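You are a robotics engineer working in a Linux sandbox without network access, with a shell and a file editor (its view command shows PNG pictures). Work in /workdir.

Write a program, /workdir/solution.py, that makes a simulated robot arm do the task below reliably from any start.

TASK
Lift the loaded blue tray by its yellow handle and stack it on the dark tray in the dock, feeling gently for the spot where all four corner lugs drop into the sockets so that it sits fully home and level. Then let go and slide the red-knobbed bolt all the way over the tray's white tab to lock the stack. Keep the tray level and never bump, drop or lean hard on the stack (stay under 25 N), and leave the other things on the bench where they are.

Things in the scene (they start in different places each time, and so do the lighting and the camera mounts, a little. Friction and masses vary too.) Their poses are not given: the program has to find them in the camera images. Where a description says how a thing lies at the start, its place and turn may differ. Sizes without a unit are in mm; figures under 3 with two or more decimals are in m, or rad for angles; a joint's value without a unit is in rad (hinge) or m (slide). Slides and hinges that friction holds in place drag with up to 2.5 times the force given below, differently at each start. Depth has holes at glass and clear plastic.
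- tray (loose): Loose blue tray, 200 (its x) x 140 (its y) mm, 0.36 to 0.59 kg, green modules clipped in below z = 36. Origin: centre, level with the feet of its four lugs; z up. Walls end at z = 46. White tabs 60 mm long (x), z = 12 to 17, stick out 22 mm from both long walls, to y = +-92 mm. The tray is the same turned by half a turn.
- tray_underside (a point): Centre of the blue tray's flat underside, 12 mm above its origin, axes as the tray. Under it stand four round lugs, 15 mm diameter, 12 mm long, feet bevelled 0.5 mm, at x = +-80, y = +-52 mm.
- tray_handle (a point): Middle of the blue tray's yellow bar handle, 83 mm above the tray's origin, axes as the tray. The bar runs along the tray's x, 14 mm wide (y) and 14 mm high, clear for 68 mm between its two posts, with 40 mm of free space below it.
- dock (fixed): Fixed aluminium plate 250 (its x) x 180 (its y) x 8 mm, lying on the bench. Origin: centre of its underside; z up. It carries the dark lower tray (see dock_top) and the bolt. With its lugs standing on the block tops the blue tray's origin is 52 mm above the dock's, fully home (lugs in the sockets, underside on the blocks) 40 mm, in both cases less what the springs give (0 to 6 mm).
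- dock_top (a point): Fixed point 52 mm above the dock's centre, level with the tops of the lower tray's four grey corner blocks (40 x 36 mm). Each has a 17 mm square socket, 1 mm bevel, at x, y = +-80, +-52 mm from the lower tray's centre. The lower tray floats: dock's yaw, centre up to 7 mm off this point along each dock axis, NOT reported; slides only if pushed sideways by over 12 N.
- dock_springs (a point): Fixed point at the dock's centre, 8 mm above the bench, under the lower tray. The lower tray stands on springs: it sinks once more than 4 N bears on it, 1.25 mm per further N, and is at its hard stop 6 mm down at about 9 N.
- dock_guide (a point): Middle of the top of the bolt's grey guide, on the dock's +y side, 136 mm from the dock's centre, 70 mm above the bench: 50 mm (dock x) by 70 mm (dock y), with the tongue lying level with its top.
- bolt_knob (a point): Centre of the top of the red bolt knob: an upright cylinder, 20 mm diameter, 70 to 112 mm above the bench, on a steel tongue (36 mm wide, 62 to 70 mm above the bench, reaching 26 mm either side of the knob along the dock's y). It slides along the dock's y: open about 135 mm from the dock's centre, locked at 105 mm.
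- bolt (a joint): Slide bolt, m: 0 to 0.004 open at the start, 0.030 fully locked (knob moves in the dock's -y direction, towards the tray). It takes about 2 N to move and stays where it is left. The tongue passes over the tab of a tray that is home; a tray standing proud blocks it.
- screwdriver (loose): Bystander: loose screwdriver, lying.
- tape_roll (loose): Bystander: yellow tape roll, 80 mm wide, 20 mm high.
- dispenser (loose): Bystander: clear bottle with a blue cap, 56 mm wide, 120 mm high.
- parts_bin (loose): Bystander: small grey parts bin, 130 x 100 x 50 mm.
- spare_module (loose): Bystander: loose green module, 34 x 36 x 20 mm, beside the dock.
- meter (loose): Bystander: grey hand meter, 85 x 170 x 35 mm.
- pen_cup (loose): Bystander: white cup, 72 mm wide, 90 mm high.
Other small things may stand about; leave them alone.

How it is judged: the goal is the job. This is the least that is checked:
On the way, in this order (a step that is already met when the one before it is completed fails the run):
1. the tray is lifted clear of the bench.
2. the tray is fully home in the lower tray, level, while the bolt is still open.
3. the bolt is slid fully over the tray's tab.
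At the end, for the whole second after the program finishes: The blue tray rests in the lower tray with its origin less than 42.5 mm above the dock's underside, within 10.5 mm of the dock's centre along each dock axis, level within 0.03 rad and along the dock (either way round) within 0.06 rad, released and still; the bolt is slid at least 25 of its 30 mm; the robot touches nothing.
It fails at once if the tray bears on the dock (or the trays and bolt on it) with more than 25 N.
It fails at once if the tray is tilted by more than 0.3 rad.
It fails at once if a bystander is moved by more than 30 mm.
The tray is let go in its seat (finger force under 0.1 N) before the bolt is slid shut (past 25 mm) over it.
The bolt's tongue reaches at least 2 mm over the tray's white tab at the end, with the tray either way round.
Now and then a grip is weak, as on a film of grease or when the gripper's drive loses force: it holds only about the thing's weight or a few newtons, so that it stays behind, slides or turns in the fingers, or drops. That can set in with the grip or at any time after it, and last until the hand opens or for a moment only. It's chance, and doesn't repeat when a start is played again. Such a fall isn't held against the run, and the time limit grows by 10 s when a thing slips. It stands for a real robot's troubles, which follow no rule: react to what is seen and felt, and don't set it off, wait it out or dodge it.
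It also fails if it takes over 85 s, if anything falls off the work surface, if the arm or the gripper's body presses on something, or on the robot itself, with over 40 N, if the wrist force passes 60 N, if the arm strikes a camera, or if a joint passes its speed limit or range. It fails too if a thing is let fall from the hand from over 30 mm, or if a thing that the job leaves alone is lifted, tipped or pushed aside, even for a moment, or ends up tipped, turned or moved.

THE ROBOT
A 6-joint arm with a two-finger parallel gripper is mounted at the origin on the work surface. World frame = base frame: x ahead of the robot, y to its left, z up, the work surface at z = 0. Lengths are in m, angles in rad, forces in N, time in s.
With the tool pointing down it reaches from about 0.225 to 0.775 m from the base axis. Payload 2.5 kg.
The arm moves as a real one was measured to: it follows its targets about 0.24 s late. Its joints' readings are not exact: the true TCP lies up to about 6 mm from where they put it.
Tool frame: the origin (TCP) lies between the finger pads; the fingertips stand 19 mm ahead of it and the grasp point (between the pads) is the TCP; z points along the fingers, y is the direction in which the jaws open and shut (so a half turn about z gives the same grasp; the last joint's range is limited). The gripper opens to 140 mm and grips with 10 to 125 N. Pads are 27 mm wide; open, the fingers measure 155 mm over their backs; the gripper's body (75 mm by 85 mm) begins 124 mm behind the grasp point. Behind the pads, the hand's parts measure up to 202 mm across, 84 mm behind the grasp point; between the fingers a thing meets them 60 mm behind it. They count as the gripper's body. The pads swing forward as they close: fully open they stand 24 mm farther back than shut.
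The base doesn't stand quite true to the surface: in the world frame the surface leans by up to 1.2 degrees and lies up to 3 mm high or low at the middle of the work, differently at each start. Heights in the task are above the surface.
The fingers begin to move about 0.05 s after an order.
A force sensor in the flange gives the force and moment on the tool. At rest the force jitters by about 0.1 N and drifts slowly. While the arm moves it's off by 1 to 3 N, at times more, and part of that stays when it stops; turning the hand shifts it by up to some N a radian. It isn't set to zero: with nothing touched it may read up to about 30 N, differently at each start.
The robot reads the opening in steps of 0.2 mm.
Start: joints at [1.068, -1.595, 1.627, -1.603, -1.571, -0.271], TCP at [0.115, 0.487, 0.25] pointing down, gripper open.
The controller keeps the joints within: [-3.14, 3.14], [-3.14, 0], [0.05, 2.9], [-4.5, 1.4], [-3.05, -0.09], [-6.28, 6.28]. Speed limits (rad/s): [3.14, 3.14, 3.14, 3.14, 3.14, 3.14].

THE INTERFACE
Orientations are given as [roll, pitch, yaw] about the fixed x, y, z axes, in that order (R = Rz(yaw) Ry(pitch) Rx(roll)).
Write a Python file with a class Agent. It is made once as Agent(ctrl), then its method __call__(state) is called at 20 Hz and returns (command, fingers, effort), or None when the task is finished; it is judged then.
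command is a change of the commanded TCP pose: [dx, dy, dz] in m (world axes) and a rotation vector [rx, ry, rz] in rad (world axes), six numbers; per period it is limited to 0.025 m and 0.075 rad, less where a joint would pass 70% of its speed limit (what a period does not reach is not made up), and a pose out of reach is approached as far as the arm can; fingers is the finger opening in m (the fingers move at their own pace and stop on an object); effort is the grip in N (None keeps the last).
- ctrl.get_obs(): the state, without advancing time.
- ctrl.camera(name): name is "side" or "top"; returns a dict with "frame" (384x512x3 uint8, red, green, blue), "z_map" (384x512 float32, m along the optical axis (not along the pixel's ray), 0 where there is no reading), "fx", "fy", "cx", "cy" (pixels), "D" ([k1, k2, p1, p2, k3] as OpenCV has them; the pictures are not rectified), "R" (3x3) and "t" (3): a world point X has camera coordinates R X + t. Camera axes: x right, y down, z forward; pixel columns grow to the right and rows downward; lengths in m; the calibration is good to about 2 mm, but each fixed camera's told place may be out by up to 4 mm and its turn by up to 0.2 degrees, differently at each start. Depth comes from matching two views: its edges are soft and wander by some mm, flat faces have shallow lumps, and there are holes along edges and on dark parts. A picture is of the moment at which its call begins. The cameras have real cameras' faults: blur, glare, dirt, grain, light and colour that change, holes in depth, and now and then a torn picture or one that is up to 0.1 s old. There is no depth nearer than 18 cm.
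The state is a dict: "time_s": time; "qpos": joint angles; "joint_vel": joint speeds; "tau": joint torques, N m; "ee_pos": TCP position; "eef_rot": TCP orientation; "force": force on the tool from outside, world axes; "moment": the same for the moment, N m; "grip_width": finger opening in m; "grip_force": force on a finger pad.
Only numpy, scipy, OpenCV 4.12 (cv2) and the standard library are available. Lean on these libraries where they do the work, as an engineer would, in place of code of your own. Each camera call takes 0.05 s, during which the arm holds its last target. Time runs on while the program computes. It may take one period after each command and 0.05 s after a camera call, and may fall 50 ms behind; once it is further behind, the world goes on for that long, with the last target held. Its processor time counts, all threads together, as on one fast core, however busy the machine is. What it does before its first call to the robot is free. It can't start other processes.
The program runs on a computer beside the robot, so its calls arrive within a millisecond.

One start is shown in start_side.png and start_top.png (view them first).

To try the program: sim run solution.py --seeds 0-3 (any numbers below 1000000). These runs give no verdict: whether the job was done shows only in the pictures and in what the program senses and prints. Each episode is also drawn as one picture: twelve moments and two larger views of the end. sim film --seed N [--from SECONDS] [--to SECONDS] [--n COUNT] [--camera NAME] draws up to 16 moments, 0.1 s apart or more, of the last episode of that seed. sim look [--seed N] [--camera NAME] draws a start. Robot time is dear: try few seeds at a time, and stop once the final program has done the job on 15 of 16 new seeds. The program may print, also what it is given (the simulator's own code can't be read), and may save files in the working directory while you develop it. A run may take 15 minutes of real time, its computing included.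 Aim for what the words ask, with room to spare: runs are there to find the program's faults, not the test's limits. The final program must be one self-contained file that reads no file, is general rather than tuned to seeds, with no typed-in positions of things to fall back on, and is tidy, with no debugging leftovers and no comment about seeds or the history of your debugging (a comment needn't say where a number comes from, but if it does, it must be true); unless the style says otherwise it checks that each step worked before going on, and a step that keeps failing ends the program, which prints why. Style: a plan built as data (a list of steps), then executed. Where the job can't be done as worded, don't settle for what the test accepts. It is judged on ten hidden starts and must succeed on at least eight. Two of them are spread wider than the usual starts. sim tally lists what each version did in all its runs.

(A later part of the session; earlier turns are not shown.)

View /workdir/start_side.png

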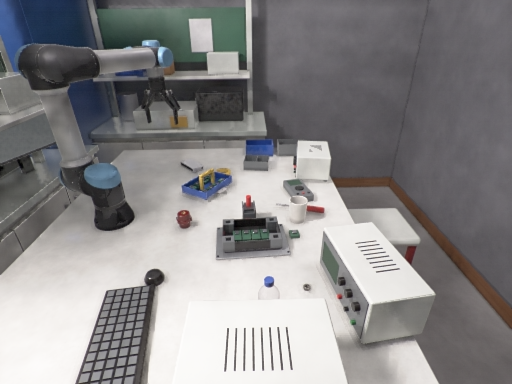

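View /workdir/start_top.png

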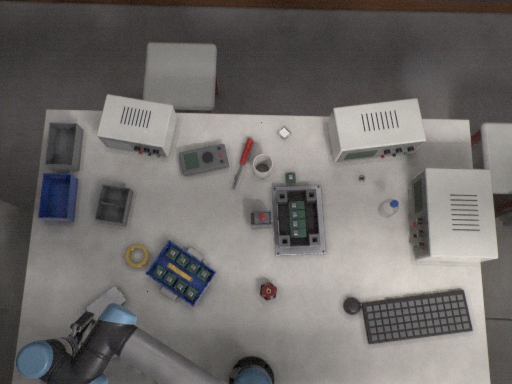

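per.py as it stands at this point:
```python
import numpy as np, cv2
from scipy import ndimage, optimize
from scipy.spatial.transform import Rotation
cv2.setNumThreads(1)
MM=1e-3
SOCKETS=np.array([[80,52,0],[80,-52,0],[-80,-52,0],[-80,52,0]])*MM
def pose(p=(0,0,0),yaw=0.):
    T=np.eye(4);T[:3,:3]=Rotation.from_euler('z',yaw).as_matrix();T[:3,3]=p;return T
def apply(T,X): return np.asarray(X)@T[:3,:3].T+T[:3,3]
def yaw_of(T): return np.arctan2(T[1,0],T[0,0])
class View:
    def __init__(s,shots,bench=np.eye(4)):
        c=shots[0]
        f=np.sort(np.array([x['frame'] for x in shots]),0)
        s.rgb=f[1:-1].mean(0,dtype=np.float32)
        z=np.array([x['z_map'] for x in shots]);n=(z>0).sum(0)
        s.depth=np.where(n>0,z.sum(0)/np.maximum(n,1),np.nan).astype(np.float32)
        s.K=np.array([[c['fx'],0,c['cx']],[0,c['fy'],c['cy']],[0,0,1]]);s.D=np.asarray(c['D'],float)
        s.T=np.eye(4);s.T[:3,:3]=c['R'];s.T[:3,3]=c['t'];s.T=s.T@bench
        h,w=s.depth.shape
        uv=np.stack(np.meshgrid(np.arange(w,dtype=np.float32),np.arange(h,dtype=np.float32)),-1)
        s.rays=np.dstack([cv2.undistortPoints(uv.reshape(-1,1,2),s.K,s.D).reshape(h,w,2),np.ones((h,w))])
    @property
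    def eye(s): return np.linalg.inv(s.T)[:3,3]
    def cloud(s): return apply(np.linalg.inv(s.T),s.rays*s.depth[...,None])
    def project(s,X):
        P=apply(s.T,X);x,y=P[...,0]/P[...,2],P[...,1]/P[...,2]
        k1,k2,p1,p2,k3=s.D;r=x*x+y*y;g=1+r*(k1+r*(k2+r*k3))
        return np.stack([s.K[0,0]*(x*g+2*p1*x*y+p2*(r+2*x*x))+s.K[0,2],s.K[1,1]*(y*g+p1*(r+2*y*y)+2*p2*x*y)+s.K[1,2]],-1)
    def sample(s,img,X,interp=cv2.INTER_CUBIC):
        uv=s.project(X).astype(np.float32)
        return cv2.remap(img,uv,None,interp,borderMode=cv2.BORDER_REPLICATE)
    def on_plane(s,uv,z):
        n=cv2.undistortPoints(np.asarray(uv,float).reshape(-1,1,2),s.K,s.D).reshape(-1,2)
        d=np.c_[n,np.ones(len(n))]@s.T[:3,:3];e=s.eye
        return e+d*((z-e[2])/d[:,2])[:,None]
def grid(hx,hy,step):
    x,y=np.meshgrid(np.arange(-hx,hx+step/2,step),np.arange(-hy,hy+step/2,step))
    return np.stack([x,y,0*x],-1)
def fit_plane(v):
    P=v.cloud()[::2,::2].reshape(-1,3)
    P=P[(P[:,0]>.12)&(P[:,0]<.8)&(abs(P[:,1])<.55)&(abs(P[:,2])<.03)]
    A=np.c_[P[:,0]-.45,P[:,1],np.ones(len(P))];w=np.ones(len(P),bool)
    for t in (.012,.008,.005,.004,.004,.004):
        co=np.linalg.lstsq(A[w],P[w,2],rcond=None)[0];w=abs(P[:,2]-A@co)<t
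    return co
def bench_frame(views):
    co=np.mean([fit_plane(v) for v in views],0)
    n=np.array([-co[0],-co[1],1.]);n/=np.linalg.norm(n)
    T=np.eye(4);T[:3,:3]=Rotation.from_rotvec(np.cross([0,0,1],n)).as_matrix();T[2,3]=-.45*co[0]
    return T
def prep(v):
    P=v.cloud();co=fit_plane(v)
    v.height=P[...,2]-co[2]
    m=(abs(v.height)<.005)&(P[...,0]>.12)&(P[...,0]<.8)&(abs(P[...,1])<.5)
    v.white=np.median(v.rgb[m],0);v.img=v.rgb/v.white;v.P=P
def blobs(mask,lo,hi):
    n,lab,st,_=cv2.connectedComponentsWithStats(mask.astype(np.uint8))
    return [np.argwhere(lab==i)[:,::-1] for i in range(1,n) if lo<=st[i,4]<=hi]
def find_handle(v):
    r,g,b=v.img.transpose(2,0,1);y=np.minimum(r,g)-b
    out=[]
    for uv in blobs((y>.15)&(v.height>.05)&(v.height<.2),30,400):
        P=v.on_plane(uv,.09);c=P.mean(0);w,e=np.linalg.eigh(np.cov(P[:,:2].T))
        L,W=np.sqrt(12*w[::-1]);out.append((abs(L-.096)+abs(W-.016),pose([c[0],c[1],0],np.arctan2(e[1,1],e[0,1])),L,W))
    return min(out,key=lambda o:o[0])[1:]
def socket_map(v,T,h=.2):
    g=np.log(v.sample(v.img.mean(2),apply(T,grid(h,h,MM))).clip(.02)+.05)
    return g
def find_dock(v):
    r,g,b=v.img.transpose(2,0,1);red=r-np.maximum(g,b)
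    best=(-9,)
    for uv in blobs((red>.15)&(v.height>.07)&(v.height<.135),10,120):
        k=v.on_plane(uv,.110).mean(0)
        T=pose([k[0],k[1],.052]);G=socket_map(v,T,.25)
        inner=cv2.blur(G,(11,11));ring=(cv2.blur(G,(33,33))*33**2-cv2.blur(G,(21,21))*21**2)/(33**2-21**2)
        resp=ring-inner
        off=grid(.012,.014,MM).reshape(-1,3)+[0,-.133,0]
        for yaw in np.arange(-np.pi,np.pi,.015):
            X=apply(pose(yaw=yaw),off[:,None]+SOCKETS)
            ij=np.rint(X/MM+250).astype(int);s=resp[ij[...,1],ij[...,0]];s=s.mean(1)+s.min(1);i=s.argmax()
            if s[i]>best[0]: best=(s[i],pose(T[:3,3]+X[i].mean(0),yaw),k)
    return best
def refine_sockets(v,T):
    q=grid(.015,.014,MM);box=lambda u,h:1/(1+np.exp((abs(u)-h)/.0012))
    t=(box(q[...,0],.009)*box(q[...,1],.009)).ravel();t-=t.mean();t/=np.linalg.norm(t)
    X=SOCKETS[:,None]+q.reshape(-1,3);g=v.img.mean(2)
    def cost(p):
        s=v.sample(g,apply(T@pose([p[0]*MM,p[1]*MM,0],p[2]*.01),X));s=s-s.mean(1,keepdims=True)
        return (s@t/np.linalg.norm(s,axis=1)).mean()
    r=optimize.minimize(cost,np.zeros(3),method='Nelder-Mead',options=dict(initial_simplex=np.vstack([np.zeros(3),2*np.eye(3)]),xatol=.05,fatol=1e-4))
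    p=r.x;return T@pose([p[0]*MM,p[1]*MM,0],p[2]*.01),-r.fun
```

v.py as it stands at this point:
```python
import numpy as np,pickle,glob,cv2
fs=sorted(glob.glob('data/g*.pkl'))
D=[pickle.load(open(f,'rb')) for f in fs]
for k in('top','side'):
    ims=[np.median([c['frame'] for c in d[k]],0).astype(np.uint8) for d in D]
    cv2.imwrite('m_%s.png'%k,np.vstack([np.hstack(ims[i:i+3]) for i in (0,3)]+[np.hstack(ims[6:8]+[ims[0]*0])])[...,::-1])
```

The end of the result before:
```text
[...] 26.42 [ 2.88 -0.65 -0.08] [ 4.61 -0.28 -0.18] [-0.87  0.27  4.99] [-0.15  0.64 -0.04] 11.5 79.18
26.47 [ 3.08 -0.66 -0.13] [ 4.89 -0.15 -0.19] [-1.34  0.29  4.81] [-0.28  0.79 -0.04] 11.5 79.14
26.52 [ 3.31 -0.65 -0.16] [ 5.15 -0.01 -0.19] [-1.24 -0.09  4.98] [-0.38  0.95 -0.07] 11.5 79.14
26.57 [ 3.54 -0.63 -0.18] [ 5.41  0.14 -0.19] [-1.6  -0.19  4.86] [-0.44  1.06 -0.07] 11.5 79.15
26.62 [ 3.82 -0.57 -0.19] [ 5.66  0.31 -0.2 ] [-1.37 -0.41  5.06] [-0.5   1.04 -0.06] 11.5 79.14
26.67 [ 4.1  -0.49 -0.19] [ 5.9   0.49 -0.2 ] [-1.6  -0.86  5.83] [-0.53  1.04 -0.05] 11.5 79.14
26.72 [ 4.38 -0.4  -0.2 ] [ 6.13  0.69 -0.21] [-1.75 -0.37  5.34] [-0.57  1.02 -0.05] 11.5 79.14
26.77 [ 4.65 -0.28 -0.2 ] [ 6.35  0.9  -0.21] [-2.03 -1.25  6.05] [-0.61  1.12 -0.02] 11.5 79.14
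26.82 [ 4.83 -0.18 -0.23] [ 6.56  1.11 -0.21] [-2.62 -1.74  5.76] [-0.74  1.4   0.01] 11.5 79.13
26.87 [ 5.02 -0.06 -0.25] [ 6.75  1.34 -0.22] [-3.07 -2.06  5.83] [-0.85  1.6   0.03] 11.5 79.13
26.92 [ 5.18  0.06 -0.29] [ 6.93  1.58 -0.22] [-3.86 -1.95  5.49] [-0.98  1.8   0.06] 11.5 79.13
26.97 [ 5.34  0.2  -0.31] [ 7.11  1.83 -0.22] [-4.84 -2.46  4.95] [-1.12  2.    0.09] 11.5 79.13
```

```bash
cd /workdir; cat > vis.py <<'E'
"""Stack the blue tray on the docked tray and lock it with the slide bolt.

All poses are 4x4 matrices in the bench frame: the world frame, tipped so that the bench is z = 0.
"""
from collections import deque, namedtuple
from itertools import product

import cv2
import numpy as np
from scipy import optimize
from scipy.spatial.transform import Rotation

cv2.setNumThreads(1)

MM = 1e-3
DT = 0.05

# Parts
SOCKETS = np.array([[80, 52, 0], [80, -52, 0], [-80, -52, 0], [-80, 52, 0]]) * MM
BLOCK_TOP = 52 * MM            # tray origin when its lugs stand on the blocks
HOME = 40 * MM                 # tray origin when fully home
BAR_TOP, BAR_WIDTH, BAR_LENGTH = 90 * MM, 14 * MM, 96 * MM
KNOB_TOP, KNOB_RADIUS, KNOB_OPEN = 112 * MM, 10 * MM, 133 * MM


class StepFailed(Exception):
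    """A step's check did not pass."""


# ---------------------------------------------------------------- geometry

def pose(p=(0, 0, 0), rotvec=(0, 0, 0)):
    T = np.eye(4)
    T[:3, :3] = Rotation.from_rotvec(rotvec).as_matrix()
    T[:3, 3] = p
    return T


def flat(x, y, z, yaw=0.0):
    return pose((x, y, z), (0, 0, yaw))


def at_height(T, z):
    """The level pose with T's place and heading at height z."""
    return flat(T[0, 3], T[1, 3], z, yaw_of(T))


def apply(T, points):
    return np.asarray(points) @ T[:3, :3].T + T[:3, 3]


def yaw_of(T):
    return np.arctan2(T[1, 0], T[0, 0])


def tilt_of(T):
    return np.arccos(min(abs(T[2, 2]), 1.0))


def turn_between(A, B):
    return Rotation.from_matrix(B[:3, :3] @ A[:3, :3].T).as_rotvec()


def facing(T, reference):
    """T or its half turn, whichever heads more like the reference."""
    return T if T[:2, 0] @ reference[:2, 0] >= 0 else T @ flat(0, 0, 0, np.pi)


def grid(half_x, half_y):
    """Points 1 mm apart on z = 0; the half sizes are in mm."""
    x, y = np.meshgrid(np.arange(-half_x, half_x + 1), np.arange(-half_y, half_y + 1))
    return np.stack([x, y, 0 * x], -1) * MM


inv = np.linalg.inv
norm = np.linalg.norm


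# ---------------------------------------------------------------- vision

class View:
    """A few pictures of one camera merged into one, with the camera's geometry."""

    def __init__(self, shots):
        first = shots[0]
        frames = np.array([s["frame"] for s in shots])
        inner = frames.sum(0, dtype=np.float32) - frames.max(0) - frames.min(0)
        self.rgb = inner / (len(shots) - 2)
        depths = np.array([s["z_map"] for s in shots])
        count = (depths > 0).sum(0)
        self.depth = np.where(count > 0, depths.sum(0) / np.maximum(count, 1), np.nan)
        self.K = np.array([[first["fx"], 0, first["cx"]], [0, first["fy"], first["cy"]], [0, 0, 1]])
        self.D = np.asarray(first["D"], float)
        self.told = np.eye(4)
        self.told[:3, :3], self.told[:3, 3] = first["R"], first["t"]
        rows, cols = self.depth.shape
        self.rays = self.unproject(np.stack(np.meshgrid(np.arange(cols), np.arange(rows)), -1))
        self.place(np.eye(4))

    def place(self, frame):
        """Express everything in `frame` (a pose in the camera's told world)."""
        self.T = self.told @ frame
        self.eye = inv(self.T)[:3, 3]
        self.cloud = apply(inv(self.T), self.rays * self.depth[..., None])
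        x, y, z = np.moveaxis(self.cloud, -1, 0)
        self.on_bench = (x > 0.12) & (x < 0.8) & (abs(y) < 0.55) & (abs(z) < 0.03)
        self.height = z - np.median(z[self.on_bench])
        self.image = self.rgb / np.median(self.rgb[self.on_bench], 0)

    def unproject(self, uv):
        xy = cv2.undistortPoints(np.asarray(uv, np.float32).reshape(-1, 1, 2), self.K, self.D)
        return cv2.convertPointsToHomogeneous(xy).reshape(*np.shape(uv)[:-1], 3)

    def project(self, points):
        P = apply(self.T, points)
        x, y = P[..., 0] / P[..., 2], P[..., 1] / P[..., 2]
        k1, k2, p1, p2, k3 = self.D
        r2 = x * x + y * y
        radial = 1 + r2 * (k1 + r2 * (k2 + r2 * k3))
        xy = np.stack([x * radial + 2 * p1 * x * y + p2 * (r2 + 2 * x * x),
                       y * radial + 2 * p2 * x * y + p1 * (r2 + 2 * y * y)], -1)
        return xy * np.diag(self.K)[:2] + self.K[:2, 2]

    def sample(self, image, points):
        return cv2.remap(image, self.project(points).astype(np.float32), None, cv2.INTER_CUBIC,
                         borderMode=cv2.BORDER_REPLICATE)

    def at_level(self, uv, z):
        """Where the pixels' rays cross the height z."""
        rays = self.unproject(uv) @ self.T[:3, :3]
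        return self.eye + rays * ((z - self.eye[2]) / rays[..., 2])[..., None]


def blobs(mask, smallest, largest):
    """Pixel coordinates (u, v) of each connected patch of a plausible area."""
    count, labels, stats, _ = cv2.connectedComponentsWithStats(mask.astype(np.uint8))
    return [np.argwhere(labels == i)[:, ::-1] for i in range(1, count)
            if smallest <= stats[i, cv2.CC_STAT_AREA] <= largest]


def fit_plane(points, tolerances):
    """Coefficients of z = a x + b y + c, refitted to the points within each tolerance in turn."""
    A = np.c_[points[:, :2], np.ones(len(points))]
    plane = np.linalg.lstsq(A, points[:, 2], rcond=None)[0]
    for tolerance in tolerances:
        near = abs(points[:, 2] - A @ plane) < tolerance
        plane = np.linalg.lstsq(A[near], points[near, 2], rcond=None)[0]
    return plane


def tipped(slope):
    """The rotation that lays the xy plane on a plane with the given slopes."""
    normal = np.r_[-np.asarray(slope), 1]
    return pose(rotvec=np.cross([0, 0, 1], normal / norm(normal)))


def find_bench(views):
    """The bench's pose in the world. Only its lean is taken from depth, which has an offset."""
    clouds = [v.cloud[v.on_bench][::4] for v in views]
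    tolerances = np.array([12, 8, 5, 4, 4, 4]) * MM
    slope = np.mean([fit_plane(c, tolerances)[:2] for c in clouds], 0)
    return flat(0, 0, -slope @ clouds[0][:, :2].mean(0)) @ tipped(slope)


def find_knobs(top):
    """Top centres of the small red things that stand as high as the bolt's knob."""
    r, g, b = np.moveaxis(top.image, -1, 0)
    red = r - np.maximum(g, b)
    knobs = []
    for uv in blobs((red > 0.1) & (top.height > 0.07) & (top.height < 0.135), 10, 120):
        centre = np.average(uv, 0, red[uv[:, 1], uv[:, 0]] ** 2)
        knobs.append(top.at_level(centre, KNOB_TOP - 4 * MM))
    return knobs


def find_dock(top):
    """Rough pose of the lower tray's block tops, and the knob: the red thing with four sockets beside it."""
    half = 250
    centres = grid(12, 14).reshape(-1, 1, 3) + [0, -KNOB_OPEN, 0]
    found = []
    for knob in find_knobs(top):
        origin = np.r_[knob[:2], BLOCK_TOP]
        shade = np.log(top.sample(top.image.mean(2), origin + grid(half, half)).clip(0.02) + 0.05)
        hole, rim, block = (cv2.boxFilter(shade, -1, (n, n), normalize=False) for n in (11, 21, 33))
        darkness = (block - rim) / (33 ** 2 - 21 ** 2) - hole / 11 ** 2
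        for yaw in np.arange(-np.pi, np.pi, 0.015):
            holes = apply(flat(0, 0, 0, yaw), centres + SOCKETS)
            cells = np.rint(holes / MM + half).astype(int)
            dark = darkness[cells[..., 1], cells[..., 0]]
            score = dark.mean(1) + dark.min(1)
            best = score.argmax()
            found.append((score[best], flat(*(origin + holes[best].mean(0)), yaw), knob))
    if not found:
        raise StepFailed("the bolt's red knob is not in sight")
    return max(found, key=lambda f: f[0])[1:]


def fit_sockets(view, guess):
    """Sub-pixel pose of the four sockets in one view, and their correlation with dark squares."""
    patch = grid(15, 14).reshape(-1, 3)
    square = np.prod(1 / (1 + np.exp((abs(patch[:, :2]) - 9 * MM) / (1.2 * MM))), 1)
    square = (square - square.mean()) / (square.std() * np.sqrt(len(square)))
    grey = view.image.mean(2)

    def moved(p):
        return guess @ flat(p[0] * MM, p[1] * MM, 0, p[2] * 0.01)

    def cost(p):
        seen = view.sample(grey, apply(moved(p), SOCKETS[:, None] + patch))
        seen -= seen.mean(1, keepdims=True)
        return np.mean(seen @ square / (norm(seen, axis=1) + 1e-6))

    start = np.array(min(product(range(-8, 9, 4), range(-16, 17, 4), [0]), key=cost), float)
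    simplex = start + np.vstack([np.zeros(3), 2 * np.eye(3)])
    fit = optimize.minimize(cost, start, method="Nelder-Mead",
                            options=dict(initial_simplex=simplex, xatol=0.05, fatol=1e-4))
    return moved(fit.x), -fit.fun


def find_tray(top):
    """Rough pose of the tray: a raised yellow bar with blue around it."""
    r, g, b = np.moveaxis(top.image, -1, 0)
    yellow, blue = np.minimum(r, g) - b, b - np.maximum(r, g)
    found = []
    for uv in blobs((yellow > 0.1) & (top.height > 0.05) & (top.height < 0.23), 30, 500):
        z = np.percentile(top.height[uv[:, 1], uv[:, 0]], 65) + 4 * MM
        points = top.at_level(uv, z)
        spread, axes = np.linalg.eigh(np.cov(points[:, :2].T))
        width, length = np.sqrt(12 * spread)
        bar = flat(*points.mean(0), np.arctan2(axes[1, 1], axes[0, 1]))
        u, v = top.project(apply(bar, grid(85, 55)[::5, ::5].reshape(-1, 3) - [0, 0, 55 * MM])).T
        inside = np.clip(v.astype(int), 0, len(blue) - 1), np.clip(u.astype(int), 0, len(blue.T) - 1)
        if np.mean(blue[inside] > 0.04) < 0.15:
            continue
        body = np.c_[top.cloud[inside][:, :2], top.height[inside]]
        slope = fit_plane(body[np.isfinite(body[:, 2])], [30 * MM, 20 * MM])[:2]
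        tray = pose(bar[:3, 3]) @ tipped(slope) @ flat(0, 0, -BAR_TOP, yaw_of(bar))
        found.append((abs(length - BAR_LENGTH) + abs(width - BAR_WIDTH), tray))
    if not found:
        raise StepFailed("the tray's yellow handle is not in sight")
    return min(found, key=lambda f: f[0])[1]


class TrayFit:
    """Fits the tray's pose by drawing it and comparing hues, in which all grey things vanish."""

    HUES = np.array([[-0.5, -0.5, 1.0], [0.87, -0.87, 0.0]]).T
    MATERIALS = ["background", "blue", "green", "metal", "yellow", "hand"]
    FINE = 4                   # drawing resolution per pixel
    LENS_BLUR = 0.8            # pixels
    UNIT = np.r_[np.full(3, MM), np.full(3, 0.012)]

    def __init__(self):
        # (drawing layer, part, material, centre, size); a far side is drawn before the layers, a near one after
        sides = (-1, 1)
        boxes = [(0, "lug", "blue", (80 * i, 52 * j, 6), (13, 13, 12)) for i in sides for j in sides]
        boxes += [(1, "floor", "blue", (0, 0, 14), (200, 140, 4))]
        for s in sides:
            boxes += [("wall", f"end{s}", "blue", (98 * s, 0, 29), (4, 140, 34)),
                      ("wall", f"side{s}", "blue", (0, 68 * s, 29), (200, 4, 34)),
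                      ("tab", "tab", "metal", (0, 81 * s, 14.5), (60, 22, 5)),
                      (4, "post", "yellow", (41 * s, 0, 46), (14, 14, 60))]
            for x in (-66, -22, 22, 66):
                boxes += [(4, "module", "green", (x, 40 * s, 24), (34, 36, 16)),
                          (4, "chip", "metal", (x, 40 * s, 34), (16, 16, 4))]
        boxes += [(7, "bar", "yellow", (0, 0, 83), (96, 14, 14)),
                  (8, "hand", "hand", (0, 0, 100), (44, 36, 100))]
        self.layers = [b[0] for b in boxes]
        self.centres = np.array([b[3] for b in boxes]) * MM
        labels = {("background",): 0}
        self.faces = []
        for _, part, material, centre, size in boxes:
            for axis, sign in product(range(3), sides):
                square = np.roll([[sign, -1, -1], [sign, 1, -1], [sign, 1, 1], [sign, -1, 1]], axis, 1)
                label = labels.setdefault((material, part, axis, sign), len(labels))
                self.faces.append(((centre + square * size / 2) * MM, sign * np.eye(3)[axis], label))
        self.corners, self.normals, self.labels = map(np.array, zip(*self.faces))
        self.material = np.array([[key[0] == m for m in self.MATERIALS] for key in labels], np.float32)

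    def draw(self, view, T, corner, shape):
        """How much of each pixel of a window is covered by each face of the model."""
        eye = apply(inv(T), view.eye)
        order = []
        for i, (layer, centre) in enumerate(zip(self.layers, self.centres)):
            near = centre[:2] @ (eye - centre)[:2] > 0
            layer = {"wall": 5 if near else 3, "tab": 6 if near else 0.5}.get(layer, layer)
            order.append((layer, -norm((eye - centre)[:2]), i))
        shown = np.einsum("ij,ij->i", eye - self.corners[:, 0], self.normals) > 0
        uv = (view.project(apply(T, self.corners)) - corner + 0.5) * self.FINE - 0.5
        uv = np.rint(uv * 16).astype(np.int32)
        canvas = np.zeros(np.multiply(shape, self.FINE), np.uint8)
        for _, _, box in sorted(order):
            for face in 6 * box + np.flatnonzero(shown[6 * box:6 * box + 6]):
                cv2.fillConvexPoly(canvas, uv[face], int(self.labels[face]), cv2.LINE_8, 4)
        return canvas

    def linearise(self, view, T, blur):
        """Normal equations of the pose in one view, and the share of the seen hues the model explains."""
        outline = view.project(apply(T, self.corners[:-6])).reshape(-1, 2)
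        margin = 4 + 2 * blur
        low = np.maximum(outline.min(0) - margin, 0).astype(int)
        high = np.minimum(outline.max(0) + margin, view.depth.shape[::-1]).astype(int)
        shape = (high - low)[::-1]
        if shape.min() < 10:
            return np.zeros((6, 6)), np.zeros(6), 0.0
        window = np.s_[low[1]:high[1], low[0]:high[0]]

        canvas = self.draw(view, T, low, shape)
        count = len(self.material)
        pixel = np.arange(shape.prod()).reshape(shape).repeat(self.FINE, 0).repeat(self.FINE, 1)
        cover = np.bincount((pixel * count + canvas).ravel(), minlength=shape.prod() * count)
        cover = cover.reshape(*shape, count).astype(np.float32) / self.FINE ** 2
        share = cover @ self.material

        in_front = view.depth[window] < apply(view.T, T[:3, 3])[2] - 0.15
        hidden = in_front | (apply(inv(T), view.cloud[window])[..., 2] > 0.12)
        hidden = cv2.dilate(hidden.astype(np.uint8), np.ones((5, 5))) | (share[..., -1] > 0)
        reach = 2 * int(3 + blur) + 1
        used = (cv2.dilate(1 - share[..., 0], np.ones((reach, reach))) > 0.1) & (hidden == 0)
        if used.sum() < 100:
            return np.zeros((6, 6)), np.zeros(6), 0.0

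        def soften(image):
            if blur:
                clear = (hidden == 0).astype(np.float32)
                weight = cv2.GaussianBlur(clear, (0, 0), blur) + 1e-6
                image = cv2.GaussianBlur(image * clear[..., None], (0, 0), blur) / weight[..., None]
            return image[used]

        def lens(image):
            return soften(cv2.GaussianBlur(image, (0, 0), self.LENS_BLUR))

        seen = soften((view.image[window] @ self.HUES).astype(np.float32))
        cover = lens(cover)
        basis = np.c_[cover @ self.material, cover].astype(float)
        ridge = np.diag(np.r_[np.full(len(self.MATERIALS), 1e-3), np.full(count, 1.0 + 30 * blur)])
        weight = np.ones(len(seen))
        for _ in range(3):
            gram = basis.T @ (basis * weight[:, None]) + ridge
            colours = np.linalg.solve(gram, basis.T @ (seen * weight[:, None]))
            error = seen - basis @ colours
            scale = max(2 * np.median(norm(error, axis=1)), 0.02)
            weight = 1 / (1 + (norm(error, axis=1) / scale) ** 2)
        palette = (np.c_[self.material, np.eye(count)] @ colours).astype(np.float32)

        def painted(step):
            image = palette[self.draw(view, T @ pose(step[:3], step[3:]), low, shape)]
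            return lens(cv2.resize(image, tuple(shape[::-1]), interpolation=cv2.INTER_AREA))

        slopes = np.stack([painted(1.5 * s) - painted(-1.5 * s) for s in np.diag(self.UNIT)], -1) / 3
        hessian, gradient = np.zeros((6, 6)), np.zeros(6)
        for J, e in zip(np.moveaxis(slopes, 1, 0), error.T):
            shared = basis.T @ (J * weight[:, None])
            hessian += J.T @ (J * weight[:, None]) - shared.T @ np.linalg.solve(gram, shared)
            gradient += J.T @ (e * weight)
        variance = (3 * scale) ** 2
        explained = 1 - norm(error, axis=1).sum() / norm(seen - np.median(seen, 0), axis=1).sum()
        return hessian / variance, gradient / variance, explained

    def __call__(self, views, guess, leeway, blurs=(3, 3, 1.5, 1.5, 0, 0, 0)):
        """Refine `guess`; `leeway` is its expected error along and about the tray's axes."""
        prior = np.diag((self.UNIT / leeway) ** 2)
        T = guess
        for blur in blurs:
            hessians, gradients, explained = zip(*(self.linearise(v, T, blur) for v in views))
            off = inv(guess) @ T
            off = np.r_[off[:3, 3], turn_between(np.eye(4), off)] / self.UNIT
            step = np.linalg.solve(sum(hessians) + prior, sum(gradients) - prior @ off)
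            step = np.clip(step, -8, 8) * self.UNIT
            T = T @ pose(step[:3], step[3:])
        return T, explained
E
cat > t4.py <<'E'
from vis import *
import pickle,glob,time
np.set_printoptions(precision=1,suppress=True,linewidth=200)
F=TrayFit()
def p6(T): return np.r_[T[:3,3]*1e3,Rotation.from_matrix(T[:3,:3]).as_euler('xyz')*1e3]
def setup(d):
    vs=[View(d[k]) for k in('top','side')];B=find_bench(vs)
    for v in vs:v.place(B)
    T,k=find_dock(vs[0]);(T1,c1),(T2,c2)=[fit_sockets(v,T) for v in vs]
    fr=[B,B@T2@inv(T1)];vs[1].place(fr[1]);return vs,fr,T1,k
def overlay(v,T,s=5):
    c=v.project(apply(T,[0,0,.04])).astype(int)-45;F.FINE=s;cv=F.draw(v,T,c,(90,90));F.FINE=4
    im=cv2.resize((v.image[c[1]:c[1]+90,c[0]:c[0]+90,::-1]*230).clip(0,255).astype(np.uint8),None,fx=s,fy=s,interpolation=cv2.INTER_CUBIC)
    e=(cv!=np.roll(cv,1,0))|(cv!=np.roll(cv,1,1));im[e]=im[e]//2+np.array([0,0,127],np.uint8);return im
if __name__=='__main__':
  L=np.array([.02,.02,.02,.2,.2,.1]);ims=[]
  for f in sorted(glob.glob('data/g*.pkl')):
    d=pickle.load(open(f,'rb'));t0=time.process_time()
    vs,fr,S,k=setup(d);G=find_tray(vs[0]);t1=time.process_time()
    T,ex=F(vs,G,L);t2=time.process_time()
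    T2,_=F(vs,T@pose([.008,-.008,.008],[.03,-.05,.04]),L)
    print(p6(G),p6(T),np.array(ex)*100,p6(inv(T)@T2),round(t1-t0,2),round(t2-t1,2))
    ims.append(np.vstack([overlay(v,T) for v in vs]))
  cv2.imwrite('a.png',np.vstack([np.hstack(ims[:4]),np.hstack(ims[4:])]))
E
OMP_NUM_THREADS=1 python3 t4.py
```

View /workdir/a.png

```text
[ 561.1  209.9   -7.9   -5.    18.2 2587.9] [ 559.9  207.9   -0.3   15.6   27.6 2582.9] [59.6 72.7] [ 0.5  0.3  0.9  1.5 -9.2  3.5] 0.56 0.76
[  388.3   241.3   -10.     -6.3    11.1 -2976. ] [  388.4   238.7    -1.9    32.8    -7.4 -2971.5] [69.1 76.6] [ 0.2  0.1  0.6 -0.6 -4.9  0.3] 0.73 0.62
[ 515.4  258.7  -13.2  -14.    17.  1234. ] [ 513.3  258.6    0.2    0.9   17.3 1225. ] [62.5 63.5] [ 0.1  0.3  0.1  6.8 -1.   0.5] 0.73 0.69
[ 448.1  232.9  -10.5   -6.1    8.3 1934.9] [ 445.2  233.2   -0.8   14.5   23.2 1926.2] [73.9 72.4] [ 0.1  1.1 -1.3 53.1 -0.6  1.3] 0.51 0.68
[ 361.9  226.4  -12.9    7.    -4.5 1462.1] [ 362.   227.     1.2   -2.    23.5 1451.6] [67.5 70.7] [ 0.2  1.   0.  32.5 -1.1  0.9] 0.69 0.68
[  556.4   332.3   -12.1    -0.3     8.4 -2847.8] [  553.6   329.7     1.1    12.4   -10.3 -2844.2] [69.7 75.3] [ 0.3  0.3  0.1 11.1 -7.7 -0.2] 0.95 0.66
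[  452.1   180.1   -10.5    22.4    -1.3 -2435.7] [  451.9   183.      1.3     3.2     4.6 -2417.4] [75.6 72. ] [ 0.2  0.1  0.1  5.1 -4.7  0.3] 0.95 0.67
[445.6 303.9 -13.   13.3  30.7 931.2] [449.5 307.1   0.6 -12.6   7.3 922.1] [69.6 72.3] [ 0.1  0.2 -0.1  4.1  3.4  0.5] 0.48 0.8
```

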